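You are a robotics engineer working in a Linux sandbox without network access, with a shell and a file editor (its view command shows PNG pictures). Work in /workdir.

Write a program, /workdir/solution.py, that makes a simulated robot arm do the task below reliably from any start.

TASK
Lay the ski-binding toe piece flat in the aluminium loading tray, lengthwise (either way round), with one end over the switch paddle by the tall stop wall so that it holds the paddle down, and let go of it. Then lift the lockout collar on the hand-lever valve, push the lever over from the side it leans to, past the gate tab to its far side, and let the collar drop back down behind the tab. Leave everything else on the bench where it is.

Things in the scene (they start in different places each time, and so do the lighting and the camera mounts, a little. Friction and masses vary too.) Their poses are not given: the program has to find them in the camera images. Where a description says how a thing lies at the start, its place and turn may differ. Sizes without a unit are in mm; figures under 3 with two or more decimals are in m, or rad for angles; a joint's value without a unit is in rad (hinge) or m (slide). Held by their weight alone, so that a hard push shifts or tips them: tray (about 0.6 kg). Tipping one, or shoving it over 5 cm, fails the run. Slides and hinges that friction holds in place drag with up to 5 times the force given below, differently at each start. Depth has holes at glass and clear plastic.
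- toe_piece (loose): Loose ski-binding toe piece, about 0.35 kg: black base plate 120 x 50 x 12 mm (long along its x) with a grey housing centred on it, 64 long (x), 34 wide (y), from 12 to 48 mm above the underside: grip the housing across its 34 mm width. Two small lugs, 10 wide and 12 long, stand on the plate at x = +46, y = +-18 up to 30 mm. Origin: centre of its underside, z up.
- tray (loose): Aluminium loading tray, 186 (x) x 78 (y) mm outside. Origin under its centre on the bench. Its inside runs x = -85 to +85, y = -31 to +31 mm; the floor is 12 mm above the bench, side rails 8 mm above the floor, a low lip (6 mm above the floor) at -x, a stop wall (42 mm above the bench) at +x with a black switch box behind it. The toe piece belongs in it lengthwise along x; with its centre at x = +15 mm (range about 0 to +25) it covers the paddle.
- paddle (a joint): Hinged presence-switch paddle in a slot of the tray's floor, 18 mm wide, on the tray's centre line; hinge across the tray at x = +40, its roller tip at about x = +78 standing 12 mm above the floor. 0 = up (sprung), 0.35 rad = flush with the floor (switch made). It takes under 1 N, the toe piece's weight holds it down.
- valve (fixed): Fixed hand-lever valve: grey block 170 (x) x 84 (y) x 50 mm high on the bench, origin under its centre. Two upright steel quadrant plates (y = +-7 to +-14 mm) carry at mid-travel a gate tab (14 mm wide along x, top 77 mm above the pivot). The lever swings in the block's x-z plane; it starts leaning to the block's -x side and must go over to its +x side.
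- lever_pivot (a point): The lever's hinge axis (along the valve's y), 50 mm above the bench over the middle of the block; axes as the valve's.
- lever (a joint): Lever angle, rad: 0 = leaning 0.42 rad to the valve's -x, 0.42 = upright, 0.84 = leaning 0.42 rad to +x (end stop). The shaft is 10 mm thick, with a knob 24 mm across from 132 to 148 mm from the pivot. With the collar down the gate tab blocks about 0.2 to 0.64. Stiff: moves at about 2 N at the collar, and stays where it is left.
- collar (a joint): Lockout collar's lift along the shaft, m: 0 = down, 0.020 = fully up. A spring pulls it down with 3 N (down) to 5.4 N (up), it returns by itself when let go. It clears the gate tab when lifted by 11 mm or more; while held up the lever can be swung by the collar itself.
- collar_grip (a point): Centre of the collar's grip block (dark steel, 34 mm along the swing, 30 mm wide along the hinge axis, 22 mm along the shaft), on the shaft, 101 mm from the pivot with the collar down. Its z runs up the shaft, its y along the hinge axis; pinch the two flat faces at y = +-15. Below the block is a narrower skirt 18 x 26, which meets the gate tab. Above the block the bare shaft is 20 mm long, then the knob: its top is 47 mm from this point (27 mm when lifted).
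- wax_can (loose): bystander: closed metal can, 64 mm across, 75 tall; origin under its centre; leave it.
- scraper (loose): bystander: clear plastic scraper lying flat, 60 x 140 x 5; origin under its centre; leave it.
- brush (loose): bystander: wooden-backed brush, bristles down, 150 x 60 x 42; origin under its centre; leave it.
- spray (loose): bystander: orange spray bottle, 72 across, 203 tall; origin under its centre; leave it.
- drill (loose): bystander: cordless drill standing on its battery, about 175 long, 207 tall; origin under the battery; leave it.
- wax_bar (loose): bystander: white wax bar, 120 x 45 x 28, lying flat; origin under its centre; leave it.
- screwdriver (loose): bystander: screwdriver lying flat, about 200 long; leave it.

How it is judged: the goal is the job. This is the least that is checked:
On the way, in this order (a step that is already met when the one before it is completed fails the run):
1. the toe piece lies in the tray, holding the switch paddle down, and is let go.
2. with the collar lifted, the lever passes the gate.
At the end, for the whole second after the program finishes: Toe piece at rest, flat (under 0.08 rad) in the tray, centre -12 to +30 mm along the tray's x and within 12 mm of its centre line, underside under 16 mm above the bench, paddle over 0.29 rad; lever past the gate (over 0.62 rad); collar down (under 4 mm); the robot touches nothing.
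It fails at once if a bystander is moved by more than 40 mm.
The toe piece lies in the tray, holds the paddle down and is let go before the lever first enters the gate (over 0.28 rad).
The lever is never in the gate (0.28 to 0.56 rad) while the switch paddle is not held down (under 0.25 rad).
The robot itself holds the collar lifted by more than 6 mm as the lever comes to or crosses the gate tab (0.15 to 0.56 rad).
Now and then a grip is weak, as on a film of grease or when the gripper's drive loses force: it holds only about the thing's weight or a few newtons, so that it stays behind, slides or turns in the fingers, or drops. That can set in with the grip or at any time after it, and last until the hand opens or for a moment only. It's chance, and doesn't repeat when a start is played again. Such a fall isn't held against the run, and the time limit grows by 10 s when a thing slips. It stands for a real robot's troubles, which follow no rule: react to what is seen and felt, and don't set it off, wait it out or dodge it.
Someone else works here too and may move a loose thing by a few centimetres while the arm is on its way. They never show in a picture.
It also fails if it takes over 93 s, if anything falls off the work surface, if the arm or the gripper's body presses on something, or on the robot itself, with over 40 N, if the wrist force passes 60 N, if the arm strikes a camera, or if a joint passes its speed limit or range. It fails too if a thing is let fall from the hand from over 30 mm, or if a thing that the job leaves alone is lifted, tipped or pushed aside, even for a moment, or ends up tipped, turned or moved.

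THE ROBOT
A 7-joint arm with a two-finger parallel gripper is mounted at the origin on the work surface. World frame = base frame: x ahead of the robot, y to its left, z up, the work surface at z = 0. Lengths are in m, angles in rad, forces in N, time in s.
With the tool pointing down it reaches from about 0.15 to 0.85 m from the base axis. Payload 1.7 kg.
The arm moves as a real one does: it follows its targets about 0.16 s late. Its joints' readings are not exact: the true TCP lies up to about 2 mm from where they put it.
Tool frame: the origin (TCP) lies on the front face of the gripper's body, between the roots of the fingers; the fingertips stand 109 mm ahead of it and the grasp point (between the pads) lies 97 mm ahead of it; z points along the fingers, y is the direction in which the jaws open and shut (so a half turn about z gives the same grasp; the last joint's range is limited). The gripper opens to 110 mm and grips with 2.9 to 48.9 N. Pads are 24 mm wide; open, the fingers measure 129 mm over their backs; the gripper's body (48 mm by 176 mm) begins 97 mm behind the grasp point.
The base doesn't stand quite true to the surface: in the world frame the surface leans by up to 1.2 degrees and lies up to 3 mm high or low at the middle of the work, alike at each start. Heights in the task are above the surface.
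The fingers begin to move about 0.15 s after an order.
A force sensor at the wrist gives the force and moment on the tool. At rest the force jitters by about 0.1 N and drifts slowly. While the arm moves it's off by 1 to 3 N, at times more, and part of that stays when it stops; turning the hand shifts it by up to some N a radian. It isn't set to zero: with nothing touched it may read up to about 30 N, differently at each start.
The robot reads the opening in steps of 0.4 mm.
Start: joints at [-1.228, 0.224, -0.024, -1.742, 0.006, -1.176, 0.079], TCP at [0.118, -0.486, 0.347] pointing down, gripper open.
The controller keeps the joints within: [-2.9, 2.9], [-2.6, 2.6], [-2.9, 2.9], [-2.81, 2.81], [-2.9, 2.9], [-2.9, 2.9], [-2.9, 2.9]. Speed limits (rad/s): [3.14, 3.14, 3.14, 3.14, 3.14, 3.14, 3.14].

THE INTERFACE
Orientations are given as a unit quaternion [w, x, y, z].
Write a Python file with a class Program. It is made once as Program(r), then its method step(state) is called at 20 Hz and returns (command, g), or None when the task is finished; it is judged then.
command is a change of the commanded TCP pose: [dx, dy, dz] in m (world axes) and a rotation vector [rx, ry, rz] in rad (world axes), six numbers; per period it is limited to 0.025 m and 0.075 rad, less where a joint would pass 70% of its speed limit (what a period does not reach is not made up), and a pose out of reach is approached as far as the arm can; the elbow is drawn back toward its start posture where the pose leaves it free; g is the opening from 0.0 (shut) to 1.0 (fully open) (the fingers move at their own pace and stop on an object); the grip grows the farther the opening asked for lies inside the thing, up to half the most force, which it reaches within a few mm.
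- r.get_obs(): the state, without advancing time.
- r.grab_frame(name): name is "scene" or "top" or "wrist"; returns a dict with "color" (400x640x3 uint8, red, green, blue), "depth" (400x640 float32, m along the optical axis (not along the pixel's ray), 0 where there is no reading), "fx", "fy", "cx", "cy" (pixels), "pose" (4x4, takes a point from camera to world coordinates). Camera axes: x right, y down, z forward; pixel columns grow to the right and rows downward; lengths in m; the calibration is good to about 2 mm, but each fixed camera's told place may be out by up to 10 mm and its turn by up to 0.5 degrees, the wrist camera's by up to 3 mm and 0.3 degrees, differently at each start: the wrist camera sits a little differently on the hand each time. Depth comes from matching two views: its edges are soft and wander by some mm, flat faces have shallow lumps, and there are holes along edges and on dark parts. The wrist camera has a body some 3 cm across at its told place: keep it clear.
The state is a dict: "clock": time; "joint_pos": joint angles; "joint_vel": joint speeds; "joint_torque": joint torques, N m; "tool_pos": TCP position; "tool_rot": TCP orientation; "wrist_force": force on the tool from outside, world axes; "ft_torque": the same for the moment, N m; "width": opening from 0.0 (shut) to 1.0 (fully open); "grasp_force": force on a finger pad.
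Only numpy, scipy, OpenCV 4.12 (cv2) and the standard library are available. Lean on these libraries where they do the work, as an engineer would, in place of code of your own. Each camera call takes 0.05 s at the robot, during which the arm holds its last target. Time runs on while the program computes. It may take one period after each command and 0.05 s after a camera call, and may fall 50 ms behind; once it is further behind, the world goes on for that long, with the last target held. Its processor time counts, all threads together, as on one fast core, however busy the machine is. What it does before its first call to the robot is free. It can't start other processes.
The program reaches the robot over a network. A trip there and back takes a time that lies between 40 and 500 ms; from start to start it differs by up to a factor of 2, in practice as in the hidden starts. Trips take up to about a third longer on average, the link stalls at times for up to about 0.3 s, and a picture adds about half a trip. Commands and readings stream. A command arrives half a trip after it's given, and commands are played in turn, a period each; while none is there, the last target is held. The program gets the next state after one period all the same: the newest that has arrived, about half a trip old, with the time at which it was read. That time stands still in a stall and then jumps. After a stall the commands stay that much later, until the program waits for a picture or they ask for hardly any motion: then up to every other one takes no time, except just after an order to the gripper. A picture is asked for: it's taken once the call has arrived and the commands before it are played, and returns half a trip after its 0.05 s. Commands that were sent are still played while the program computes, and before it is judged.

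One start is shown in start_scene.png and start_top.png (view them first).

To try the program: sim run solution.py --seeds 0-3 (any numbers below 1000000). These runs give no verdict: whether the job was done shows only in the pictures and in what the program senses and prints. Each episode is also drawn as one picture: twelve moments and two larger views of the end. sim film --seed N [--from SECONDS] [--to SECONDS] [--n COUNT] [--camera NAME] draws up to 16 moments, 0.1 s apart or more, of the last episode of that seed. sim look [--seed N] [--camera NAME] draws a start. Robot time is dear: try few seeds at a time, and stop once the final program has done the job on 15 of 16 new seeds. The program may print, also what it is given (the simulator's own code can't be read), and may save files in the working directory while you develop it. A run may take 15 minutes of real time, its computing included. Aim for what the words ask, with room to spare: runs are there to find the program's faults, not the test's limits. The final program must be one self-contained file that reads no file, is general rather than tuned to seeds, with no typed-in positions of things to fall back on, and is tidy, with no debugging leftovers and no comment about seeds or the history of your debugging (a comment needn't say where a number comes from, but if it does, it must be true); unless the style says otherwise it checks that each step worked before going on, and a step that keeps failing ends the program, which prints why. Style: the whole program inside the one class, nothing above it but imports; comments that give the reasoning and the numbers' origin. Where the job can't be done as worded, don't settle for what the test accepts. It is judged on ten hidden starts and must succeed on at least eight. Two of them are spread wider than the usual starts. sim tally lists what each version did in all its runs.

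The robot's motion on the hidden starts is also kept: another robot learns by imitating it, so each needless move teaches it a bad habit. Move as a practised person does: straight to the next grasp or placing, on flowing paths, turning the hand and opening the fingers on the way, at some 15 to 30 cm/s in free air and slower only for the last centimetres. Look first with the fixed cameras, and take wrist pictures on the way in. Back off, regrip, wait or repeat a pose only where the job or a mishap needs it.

View /workdir/start_scene.png

View /workdir/start_top.png

```bash
cd /workdir; ls -la; sim --help; sim run --help; sim look --help; sim film --help; nproc; python3 -c "import sys,numpy,scipy,cv2;print(sys.version,numpy.__version__,scipy.__version__,cv2.__version__)"; pip list 2>/dev/null
```

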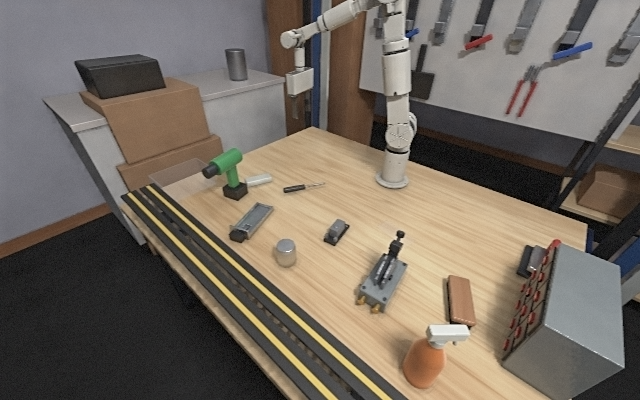

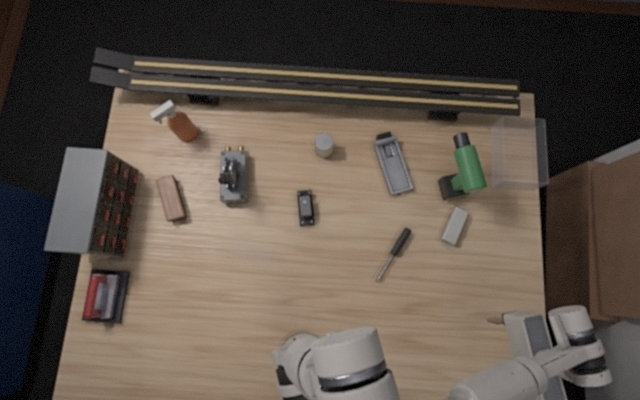

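```text
total 752
drwxr-xr-x  3 agent agent   4096 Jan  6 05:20 .
drwxr-xr-x 23 root  root    4096 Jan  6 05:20 ..
drwxr-xr-x  2 agent agent   4096 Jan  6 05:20 pics
-rw-r--r--  1 agent agent 403697 Jan  1  1970 start_scene.png
-rw-r--r--  1 agent agent 349499 Jan  1  1970 start_top.png
usage: sim [-h] {run,look,film,tally} ...

positional arguments:
  {run,look,film,tally}

options:
  -h, --help            show this help message and exit
usage: sim run [-h] [--seeds SEEDS] [--film] program

positional arguments:
  program

options:
  -h, --help     show this help message and exit
  --seeds SEEDS
  --film
usage: sim look [-h] [--seed SEED] [--camera CAMERA]

options:
  -h, --help       show this help message and exit
  --seed SEED
  --camera CAMERA
usage: sim film [-h] [--seed SEED] [--from START] [--to STOP] [--n N]
                [--camera CAMERA]

options:
  -h, --help       show this help message and exit
  --seed SEED
  --from START
  --to STOP
  --n N
  --camera CAMERA
4
3.13.15 (main, Aug  5 2026, 12:25:43) [GCC 15.3.0] 2.3.5 1.16.1 4.12.0
```

```bash
cd /workdir; for s in 1 2 3 4 5 6; do sim look --seed $s --camera top; done; sim look --seed 1 --camera wrist; sim look --seed 1; ls -la pics; sim tally
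```

```text
picture: /workdir/pics/look_1.png
picture: /workdir/pics/look_2.png
picture: /workdir/pics/look_3.png
picture: /workdir/pics/look_4.png
picture: /workdir/pics/look_5.png
picture: /workdir/pics/look_6.png
picture: /workdir/pics/look_7.png
picture: /workdir/pics/look_8.png
total 2692
drwxr-xr-x 2 agent agent   4096 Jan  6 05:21 .
drwxr-xr-x 3 agent agent   4096 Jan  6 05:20 ..
-rw-r--r-- 1 agent agent 335387 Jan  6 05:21 look_1.png
-rw-r--r-- 1 agent agent 347328 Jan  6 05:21 look_2.png
-rw-r--r-- 1 agent agent 333743 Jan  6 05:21 look_3.png
-rw-r--r-- 1 agent agent 339655 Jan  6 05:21 look_4.png
-rw-r--r-- 1 agent agent 349020 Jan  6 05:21 look_5.png
-rw-r--r-- 1 agent agent 322961 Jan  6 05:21 look_6.png
-rw-r--r-- 1 agent agent 298445 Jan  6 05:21 look_7.png
-rw-r--r-- 1 agent agent 410137 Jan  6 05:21 look_8.png
no runs yet
```

```bash
cd /workdir; python3 -c "
import cv2,numpy as np
I=[cv2.imread(f'pics/look_{i}.png') for i in range(1,9)]
print([i.shape for i in I])
cv2.imwrite('m.png',np.vstack([np.hstack(I[i:i+2]) for i in range(0,8,2)]))"
```

View /workdir/m.png

```text
[(400, 640, 3), (400, 640, 3), (400, 640, 3), (400, 640, 3), (400, 640, 3), (400, 640, 3), (400, 640, 3), (400, 640, 3)]
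```

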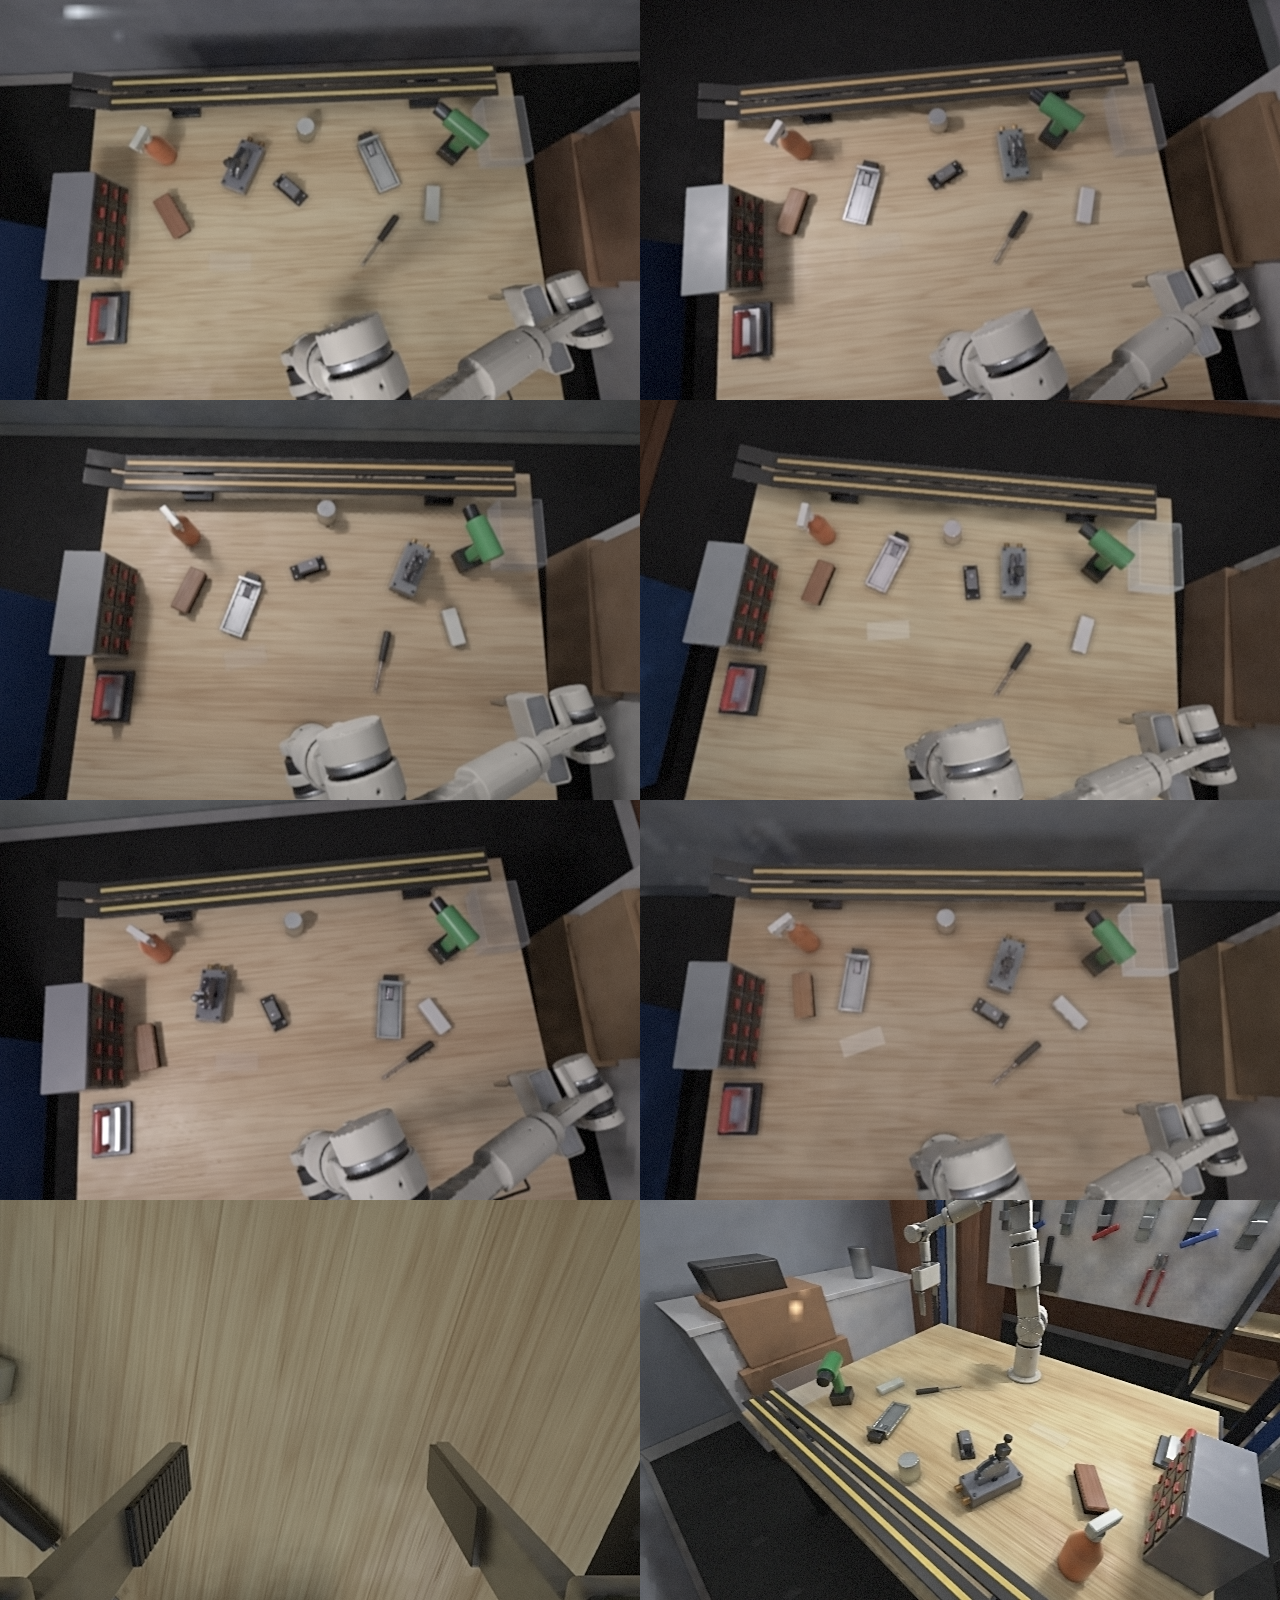

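```bash
cd /workdir; mkdir -p data; cat > cap.py <<'E'
import numpy as np, pickle, os, time
class Program:
    def __init__(s,r):
        s.r=r
    def step(s,st):
        d={n:s.r.grab_frame(n) for n in ("top","scene","wrist")}
        d['state']=st
        print(st, s.r.get_obs()['clock'])
        for n in ("top","scene","wrist"): print(n,{k:v for k,v in d[n].items() if k not in('color','depth')})
        pickle.dump(d,open('/workdir/data/cap_%d.pkl'%time.time_ns(),'wb'))
        return None
E
time sim run cap.py --seeds 0-5 | head -120; ls data pics
```

```text
seed 0: ran (2.08 s)
  peaks (forces smoothed over 0.04 s; joint_speed as a share of its limit): {'wrist_N': 0.03, 'joint_speed': 0.0}
  printed:
    {'clock': 0.0, 'joint_pos': array([-1.22830882,  0.22428301, -0.02384435, -1.74297845,  0.0058007 ,
           -1.17576795,  0.07920843]), 'joint_vel': array([-0.00311219, -0.001355  , -0.00285048,  0.00070007,  0.00146822,
            0.00333407,  0.00018588]), 'joint_torque': array([ 9.20252137e-02, -1.88840946e+01, -7.46691531e-01,  1.03219041e+01,
           -4.61485553e-01, -1.54878763e-02,  6.74077569e-03]), 'tool_pos': array([ 0.11774888, -0.48575452,  0.34659713]), 'tool_rot': array([-3.99418649e-04,  7.85988817e-01, -6.18240333e-01, -5.56541919e-04]), 'wrist_force': array([  6.69796399,  12.86124315, -21.54180053]), 'ft_torque': array([ 0.44258458, -0.02200287,  0.12290179]), 'grasp_force': 0.0, 'width': 0.9992930940728657} 0.7167
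    top {'fx': 379.1437765080406, 'fy': 379.1437765080406, 'cx': 320.2372497897975, 'cy': 199.00861383071998, 'pose': array([[-0.02822179, -0.97705293,  0.21111869,  0.23953624],
           [-0.99953013,  0.0250562 , -0.01765499, -0.02557184],
           [ 0.01196003, -0.21151774, -0.97730098,  1.22489154],
           [ 0.        ,  0.        ,  0.        ,  1.        ]])}
    scene {'fx': 265.408964324082, 'fy': 265.408964324082, 'cx': 320.0150492438318, 'cy': 203.52510161885277, 'pose': array([[-0.64359898,  0.48068311, -0.59558718,  1.04344526],
           [ 0.76536155,  0.40275318, -0.50200755,  0.45988694],
           [-0.00143192, -0.77893108, -0.62710791,  0.71254325],
           [ 0.        ,  0.        ,  0.        ,  1.        ]])}
    wrist {'fx': 412.52973335588814, 'fy': 412.52973335588814, 'cx': 317.0938225295127, 'cy': 202.00047223989873, 'pose': array([[-9.71972924e-01, -2.26974525e-01, -6.12470451e-02,
             1.33290102e-01],
           [-2.35092457e-01,  9.38866730e-01,  2.51516999e-01,
            -5.60832915e-01],
           [ 4.14861580e-04,  2.58866431e-01, -9.65913039e-01,
             4.15913046e-01],
           [ 0.00000000e+00,  0.00000000e+00,  0.00000000e+00,
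             1.00000000e+00]])}
seed 1: ran (2.24 s)
  peaks (forces smoothed over 0.04 s; joint_speed as a share of its limit): {'wrist_N': 0.03, 'joint_speed': 0.0}
  printed:
    {'clock': 0.0, 'joint_pos': array([-1.22830313,  0.22428822, -0.02385228, -1.74298411,  0.00580231,
           -1.17575291,  0.0791972 ]), 'joint_vel': array([-0.00265123, -0.00018432,  0.00316368,  0.00342711,  0.00186391,
            0.00094131,  0.00108899]), 'joint_torque': array([ 9.29973637e-02, -1.88768608e+01, -7.43214019e-01,  1.03305150e+01,
           -4.55041847e-01, -1.27096211e-02,  6.62751509e-03]), 'tool_pos': array([ 0.11774864, -0.48575559,  0.34659248]), 'tool_rot': array([-3.98077266e-04,  7.85991458e-01, -6.18236978e-01, -5.54903246e-04]), 'wrist_force': array([  1.91186945, -12.26972795,  -5.55508012]), 'ft_torque': array([ 0.03110843, -0.02217874,  0.046028  ]), 'grasp_force': 0.0, 'width': 0.9992930940728657} 0.8583
    top {'fx': 379.1437765080406, 'fy': 379.1437765080406, 'cx': 320.2372497897975, 'cy': 199.00861383071998, 'pose': array([[-0.04008372, -0.97506617,  0.21826422,  0.21615164],
           [-0.99919051,  0.03837022, -0.01208522, -0.01353945],
           [ 0.00340904, -0.21857196, -0.97581488,  1.2431998 ],
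           [ 0.        ,  0.        ,  0.        ,  1.        ]])}
    scene {'fx': 265.408964324082, 'fy': 265.408964324082, 'cx': 320.0150492438318, 'cy': 203.52510161885277, 'pose': array([[-0.61911617,  0.48683947, -0.61618382,  1.04847122],
           [ 0.7852767 ,  0.37783691, -0.49048932,  0.436795  ],
           [-0.00597257, -0.78754467, -0.61622863,  0.67224028],
           [ 0.        ,  0.        ,  0.        ,  1.        ]])}
    wrist {'fx': 412.52973335588814, 'fy': 412.52973335588814, 'cx': 317.0938225295127, 'cy': 202.00047223989873, 'pose': array([[-9.71972749e-01, -2.26975196e-01, -6.12473287e-02,
             1.33291481e-01],
           [-2.35093179e-01,  9.38866509e-01,  2.51517146e-01,
            -5.60832649e-01],
           [ 4.14912140e-04,  2.58866641e-01, -9.65912983e-01,
             4.15911157e-01],
           [ 0.00000000e+00,  0.00000000e+00,  0.00000000e+00,
             1.00000000e+00]])}
seed 2: ran (2.62 s)
  peaks (forces smoothed over 0.04 s; joint_speed as a share of its limit): {'wrist_N': 0.03, 'joint_speed': 0.0}
  printed:
    {'clock': 0.0, 'joint_pos': array([-1.22829548,  0.22428841, -0.02384862, -1.74297898,  0.00579612,
           -1.17574835,  0.07920099]), 'joint_vel': array([ 0.00200513,  0.0010734 ,  0.00164929, -0.00159804,  0.00147477,
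           -0.00066713,  0.00011457]), 'joint_torque': array([ 9.18947146e-02, -1.88835006e+01, -7.54025385e-01,  1.03218252e+01,
           -4.59503798e-01, -1.49969340e-02, -1.08363589e-03]), 'tool_pos': array([ 0.1177539 , -0.48575785,  0.34659453]), 'tool_rot': array([-3.93414507e-04,  7.85994502e-01, -6.18233113e-01, -5.52317350e-04]), 'wrist_force': array([ -0.50089892,  -4.66835277, -18.48891414]), 'ft_torque': array([ 0.07635163, -0.28108354,  0.0678122 ]), 'grasp_force': 0.0, 'width': 0.9992930940728657} 1.1917
    top {'fx': 379.1437765080406, 'fy': 379.1437765080406, 'cx': 320.2372497897975, 'cy': 199.00861383071998, 'pose': array([[-1.06758890e-01, -9.70641951e-01,  2.15538261e-01,
             2.30898938e-01],
           [-9.94161329e-01,  1.00789217e-01, -3.85329184e-02,
             1.18627496e-03],
           [ 1.56777345e-02, -2.18393536e-01, -9.75734837e-01,
             1.25436852e+00],
           [ 0.00000000e+00,  0.00000000e+00,  0.00000000e+00,
             1.00000000e+00]])}
    scene {'fx': 265.408964324082, 'fy': 265.408964324082, 'cx': 320.0150492438318, 'cy': 203.52510161885277, 'pose': array([[-0.64096266,  0.48645857, -0.5937381 ,  1.06091751],
           [ 0.76699745,  0.37598914, -0.51994911,  0.47037425],
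           [-0.02969462, -0.78866357, -0.61410748,  0.6933109 ],
           [ 0.        ,  0.        ,  0.        ,  1.        ]])}
    wrist {'fx': 412.52973335588814, 'fy': 412.52973335588814, 'cx': 317.0938225295127, 'cy': 202.00047223989873, 'pose': array([[-9.71972735e-01, -2.26975281e-01, -6.12472405e-02,
             1.33292844e-01],
           [-2.35093238e-01,  9.38866587e-01,  2.51516801e-01,
            -5.60834089e-01],
           [ 4.14890855e-04,  2.58866285e-01, -9.65913078e-01,
             4.15909294e-01],
           [ 0.00000000e+00,  0.00000000e+00,  0.00000000e+00,
             1.00000000e+00]])}
seed 3: ran (2.19 s)
  peaks (forces smoothed over 0.04 s; joint_speed as a share of its limit): {'wrist_N': 0.03, 'joint_speed': 0.0}
  printed:
    {'clock': 0.0, 'joint_pos': array([-1.22830099,  0.22428739, -0.0238543 , -1.74297962,  0.00580996,
           -1.17575591,  0.07920278]), 'joint_vel': array([ 3.59685233e-04,  1.69554445e-03, -8.61898951e-04, -8.64088033e-04,
           -5.24431322e-05, -3.36946451e-03, -2.96514459e-04]), 'joint_torque': array([ 9.92388256e-02, -1.88804115e+01, -7.50248739e-01,  1.03152190e+01,
           -4.59691861e-01, -1.07983015e-02,  8.13722334e-03]), 'tool_pos': array([ 0.11775046, -0.48575575,  0.34659439]), 'tool_rot': array([-4.00195226e-04,  7.85988881e-01, -6.18240255e-01, -5.52096321e-04]), 'wrist_force': array([ 6.07323223, -0.00660849,  0.60195271]), 'ft_torque': array([-0.00693502, -0.08070778,  0.04557869]), 'grasp_force': 0.0, 'width': 0.9992930940728657} 0.8083
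    top {'fx': 379.1437765080406, 'fy': 379.1437765080406, 'cx': 320.2372497897975, 'cy': 199.00861383071998, 'pose': array([[ 0.02318295, -0.98248907,  0.18487235,  0.2445194 ],
           [-0.99967289, -0.02477965, -0.00633069, -0.01459301],
           [ 0.01080091, -0.18466511, -0.98274215,  1.25247434],
           [ 0.        ,  0.        ,  0.        ,  1.        ]])}
    scene {'fx': 265.408964324082, 'fy': 265.408964324082, 'cx': 320.0150492438318, 'cy': 203.52510161885277, 'pose': array([[-0.63669891,  0.48845538, -0.59667901,  1.06203549],
           [ 0.77083047,  0.38223829, -0.5096217 ,  0.45448781],
           [-0.0208539 , -0.78441394, -0.61988699,  0.696031  ],
           [ 0.        ,  0.        ,  0.        ,  1.        ]])}
    wrist {'fx': 412.52973335588814, 'fy': 412.52973335588814, 'cx': 317.0938225295127, 'cy': 202.00047223989873, 'pose': array([[-9.71972802e-01, -2.26974987e-01, -6.12472705e-02,
             1.33291136e-01],
           [-2.35092962e-01,  9.38866571e-01,  2.51517117e-01,
            -5.60833588e-01],
           [ 4.14920449e-04,  2.58866599e-01, -9.65912994e-01,
             4.15911890e-01],
           [ 0.00000000e+00,  0.00000000e+00,  0.00000000e+00,
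             1.00000000e+00]])}
seed 4: ran (2.2 s)
  peaks (forces smoothed over 0.04 s; joint_speed as a share of its limit): {'wrist_N': 0.03, 'joint_speed': 0.0}
  printed:
    {'clock': 0.0, 'joint_pos': array([-1.22830179,  0.22428846, -0.02385023, -1.74297507,  0.00580349,
           -1.17575629,  0.07919044]), 'joint_vel': array([-0.00087132, -0.00144931, -0.001687  ,  0.00144352,  0.00115655,
           -0.0020829 , -0.00030469]), 'joint_torque': array([ 9.44906605e-02, -1.88893549e+01, -7.52892175e-01,  1.03231518e+01,
           -4.62982570e-01, -5.47388917e-03, -2.83600359e-03]), 'tool_pos': array([ 0.11775138, -0.48575785,  0.34659579]), 'tool_rot': array([-3.97231413e-04,  7.85994454e-01, -6.18233173e-01, -5.52219032e-04]), 'wrist_force': array([-15.13510658,  -1.28207242,  -4.56882914]), 'ft_torque': array([-0.06686478,  0.41462332,  0.13699023]), 'grasp_force': 0.0, 'width': 0.9992930940728657} 0.8167
    top {'fx': 379.1437765080406, 'fy': 379.1437765080406, 'cx': 320.2372497897975, 'cy': 199.00861383071998, 'pose': array([[ 0.08527181, -0.97156455,  0.22088696,  0.21952139],
           [-0.99623313, -0.08664539,  0.0034815 , -0.02645599],
           [ 0.01575633, -0.22035178, -0.9752932 ,  1.2427177 ],
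           [ 0.        ,  0.        ,  0.        ,  1.        ]])}
    scene {'fx': 265.408964324082, 'fy': 265.408964324082, 'cx': 320.0150492438318, 'cy': 203.52510161885277, 'pose': array([[-0.62077644,  0.47971981, -0.62008508,  1.05826919],
           [ 0.783765  ,  0.36089537, -0.50543739,  0.47831501],
           [-0.01868249, -0.79976461, -0.60002294,  0.69917744],
           [ 0.        ,  0.        ,  0.        ,  1.        ]])}
    wrist {'fx': 412.52973335588814, 'fy': 412.52973335588814, 'cx': 317.0938225295127, 'cy': 202.00047223989873, 'pose': array([[-9.71972917e-01, -2.26974532e-01, -6.12471318e-02,
             1.33291157e-01],
           [-2.35092487e-01,  9.38866672e-01,  2.51517186e-01,
            -5.60831981e-01],
           [ 4.14895126e-04,  2.58866634e-01, -9.65912985e-01,
             4.15911103e-01],
           [ 0.00000000e+00,  0.00000000e+00,  0.00000000e+00,
             1.00000000e+00]])}
seed 5: ran (2.44 s)
data:
cap_1799212921342808691.pkl
cap_1799212921353229437.pkl
cap_1799212921399628396.pkl
cap_1799212921681965867.pkl
cap_1799212923449340310.pkl
cap_1799212923502218069.pkl

pics:
look_1.png
look_2.png
look_3.png
look_4.png
look_5.png
look_6.png
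look_7.png
look_8.png

real	0m4.944s
user	0m0.026s
sys	0m0.001s
```

```bash
cd /workdir; cat > viz.py <<'E'
import numpy as np,cv2,pickle,glob
def cloud(f):
    d=f['depth'];v,u=np.mgrid[:400,:640]
    P=np.stack([(u-f['cx'])/f['fx']*d,(v-f['cy'])/f['fy']*d,d],-1)
    return P@f['pose'][:3,:3].T+f['pose'][:3,3],d>0
def plane(P):
    c=np.array([0,0,np.median(P[:,2])])
    for t in(.03,.012,.005,.004):
        A=np.c_[P[:,:2],np.ones(len(P))];m=abs(P[:,2]-A@c)<t
        c=np.linalg.lstsq(A[m],P[m,2],rcond=None)[0]
    return c,np.std((P[:,2]-A@c)[m])
def hcol(h,ok,mx=.08):
    im=cv2.applyColorMap(np.clip((h+.01)/(mx+.01)*255,0,255).astype(np.uint8),cv2.COLORMAP_TURBO);im[~ok]=0;return im
if __name__=='__main__':
  rows=[]
  for fn in sorted(glob.glob('data/cap*'))[:3]:
    D=pickle.load(open(fn,'rb'));row=[]
    for n,(x0,y0) in(('top',(170,90)),('scene',(190,165))):
        P,ok=cloud(D[n]);m=ok&(P[...,0]>.1)&(P[...,0]<.8)&(abs(P[...,1])<.5)
        c,s=plane(P[m]);print(n,c,s)
        h=P[...,2]-P[...,:2]@c[:2]-c[2]
        cr=lambda a:cv2.resize(a[y0:y0+150,x0:x0+280],None,fx=3,fy=3,interpolation=cv2.INTER_NEAREST)
        rows.append(np.hstack([cr(D[n]['color'][...,::-1]),cr(hcol(h,ok))]))
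  cv2.imwrite('m.png',np.vstack(rows[:4]))
E
python3 viz.py
```

View /workdir/m.png

```text
top [ 0.00129243 -0.01916547  0.00307226] 0.002087659437519199
scene [ 0.00464774 -0.01730102 -0.01148819] 0.001850141316074601
top [-0.00088995 -0.00833364 -0.0069816 ] 0.002087554415952804
scene [ 0.00318305 -0.0111637  -0.0102155 ] 0.0017870307584647032
top [ 0.0057951  -0.01378754  0.0067109 ] 0.0020801687328887235
scene [ 0.00246271 -0.00764838 -0.01095977] 0.0018577506819530232
```

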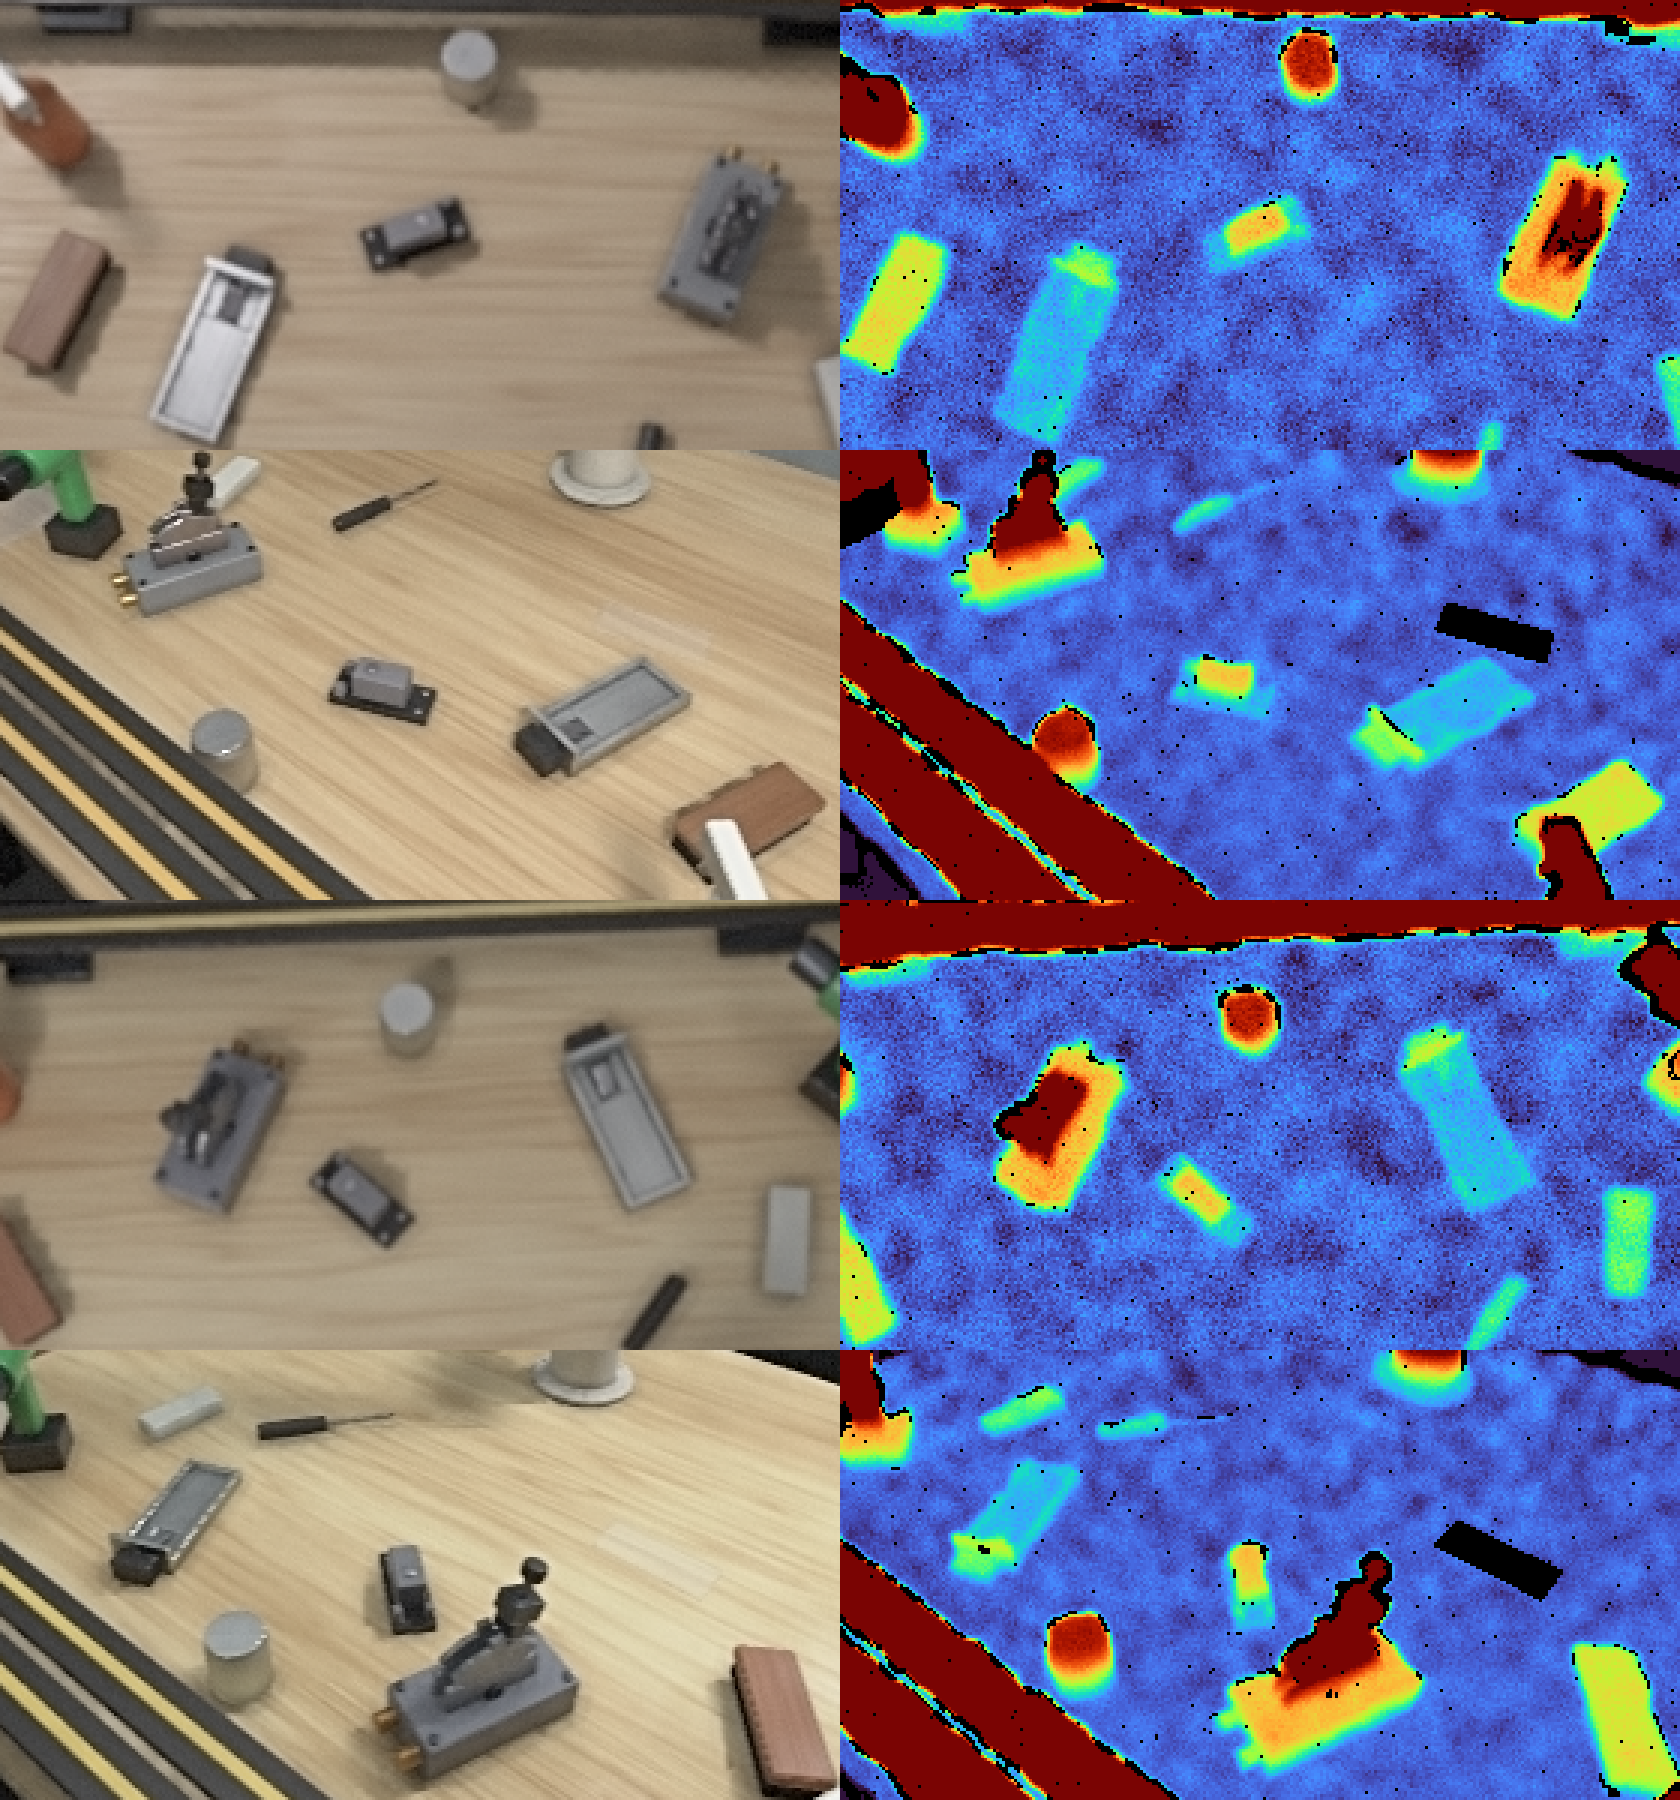

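```bash
cd /workdir; cat > coarse.py <<'E'
import numpy as np,cv2,pickle,glob,time
from viz import *
from scipy import ndimage
M=dict(
toe=[(-60,60,-25,25,0,12),(-32,32,-17,17,12,48),(40,52,13,23,12,30),(40,52,-23,-13,12,30)],
tray=[(-93,93,-39,39,0,12),(-93,93,31,39,12,20),(-93,93,-39,-31,12,20),(-93,-85,-31,31,12,18),(85,93,-39,39,12,42),(93,118,-24,24,0,32)],
valve=[(-85,85,-42,42,0,50),(-45,45,-14,14,50,100),(-60,-25,-15,15,50,150)])
C=.005
def hmap(f):
    P,ok=cloud(f);P=P[ok];r=np.hypot(P[:,0],P[:,1])
    P=P[(P[:,0]>0)&(r>.2)&(r<.9)&(P[:,2]>-.04)&(P[:,2]<.26)]
    c,s=plane(P[::7]);h=P[:,2]-P[:,:2]@c[:2]-c[2]
    H=np.full((180,360),-1,np.float32)
    np.maximum.at(H,((P[:,0]/C).astype(int),(P[:,1]/C+180).astype(int)),h)
    return H,c
def find(f):
    H,c=hmap(f);H=np.clip(H,0,.07)
    out={}
    for n,B in M.items():
        k=int(max(abs(np.array(B)[:,:2]).ravel())/5)+5
        best=[]
        for a in np.arange(0,360,10):
            a=np.radians(a);i,j=np.mgrid[-k:k+1,-k:k+1]*5.
            x=i*np.cos(a)+j*np.sin(a);y=-i*np.sin(a)+j*np.cos(a)
            T=np.zeros_like(x,np.float32)
            for b in B: T=np.maximum(T,((x>b[0]-1)&(x<b[1]+1)&(y>b[2]-1)&(y<b[3]+1))*min(b[5],70)*1e-3).astype(np.float32)
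            W=cv2.dilate((T>0).astype(np.float32),np.ones((5,5)))
            T=cv2.GaussianBlur(T,(3,3),.6)
            S=cv2.matchTemplate(H,T,cv2.TM_SQDIFF,mask=W)/(W*T*T).sum()
            m,_,l,_=cv2.minMaxLoc(S)
            best.append((m,(l[1]+k+.5)*C,(l[0]+k+.5-180)*C,a))
        best.sort();out[n]=best[0]
        o=[b for b in best if np.hypot(b[1]-best[0][1],b[2]-best[0][2])>.06]
        print(n,np.round(best[0],3),np.round(o[0],3) if o else None)
    return out,c
if __name__=='__main__':
  cv2.setNumThreads(1)
  for fn in sorted(glob.glob('data/cap*')):
    D=pickle.load(open(fn,'rb'))
    for n in('top','scene'):
      t=time.time();find(D[n]);print(n,time.time()-t)
E
python3 coarse.py
```

```text
toe [0.116 0.582 0.018 5.236] [ 0.235  0.392 -0.458  0.175]
tray [0.117 0.448 0.238 5.934] [ 0.485  0.372 -0.552  1.571]
valve [ 0.17   0.582 -0.318  5.934] [0.309 0.152 0.622 0.175]
top 0.5103054046630859
toe [0.228 0.588 0.032 5.061] [0.297 0.538 0.212 1.222]
tray [0.202 0.442 0.248 5.934] [0.568 0.408 0.302 5.236]
valve [ 0.343  0.588 -0.308  5.934] [0.403 0.488 0.642 3.142]
scene 0.482562780380249
toe [0.076 0.532 0.072 0.698] [ 0.238  0.688 -0.192  5.411]
tray [ 0.177  0.602 -0.228  0.349] [ 0.456  0.522 -0.312  4.363]
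valve [0.21  0.608 0.222 2.618] [0.271 0.458 0.468 3.665]
top 0.4965958595275879
toe [0.178 0.542 0.058 0.873] [ 0.382  0.702 -0.202  2.443]
tray [ 0.314  0.618 -0.242  0.349] [ 0.592  0.598 -0.308  1.222]
valve [0.21  0.633 0.212 5.76 ] [0.304 0.458 0.448 3.665]
scene 0.4977855682373047
toe [ 0.081  0.592 -0.008  2.094] [0.235 0.638 0.248 1.571]
tray [0.142 0.548 0.278 5.934] [ 0.431  0.408 -0.542  1.571]
valve [ 0.243  0.633 -0.238  3.142] [0.256 0.518 0.508 5.934]
top 0.5069327354431152
toe [0.288 0.582 0.008 2.094] [0.289 0.628 0.258 4.538]
tray [0.166 0.538 0.288 5.934] [0.47  0.482 0.312 5.585]
valve [ 0.297  0.628 -0.222  3.142] [0.324 0.508 0.512 5.934]
scene 0.50203537940979
toe [ 0.099  0.668 -0.088  1.047] [0.248 0.552 0.162 1.571]
tray [0.161 0.473 0.198 5.934] [0.438 0.518 0.242 5.061]
valve [ 0.199  0.503 -0.302  0.   ] [0.27  0.432 0.522 0.349]
top 0.499035120010376
toe [ 0.217  0.652 -0.088  1.047] [0.35  0.548 0.168 1.571]
tray [0.205 0.458 0.198 5.934] [0.545 0.372 0.152 1.047]
valve [0.304 0.402 0.522 3.491] [ 0.378  0.498 -0.302  6.109]
scene 0.48323774337768555
toe [0.06  0.462 0.112 3.491] [ 0.219  0.522 -0.292  1.571]
tray [ 0.166  0.428 -0.268  6.109] [ 0.449  0.473 -0.218  5.236]
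valve [0.185 0.532 0.302 2.967] [ 0.315  0.642 -0.458  0.349]
top 0.5074775218963623
toe [0.191 0.473 0.112 3.491] [ 0.438  0.538 -0.278  4.712]
tray [ 0.389  0.438 -0.262  6.109] [ 0.634  0.392 -0.302  5.236]
valve [0.225 0.552 0.302 6.109] [0.318 0.388 0.522 3.316]
scene 0.5051431655883789
toe [ 0.084  0.562 -0.058  0.175] [ 0.215  0.418 -0.432  5.934]
tray [0.13  0.598 0.238 5.934] [0.491 0.608 0.168 0.524]
valve [ 0.202  0.602 -0.188  3.142] [0.278 0.518 0.462 2.967]
top 0.49951958656311035
toe [0.288 0.688 0.208 4.538] [ 0.292  0.568 -0.052  0.175]
tray [0.152 0.598 0.238 5.934] [0.493 0.548 0.278 5.411]
valve [ 0.292  0.612 -0.182  3.142] [ 0.397  0.672 -0.432  4.189]
scene 0.5007600784301758
```

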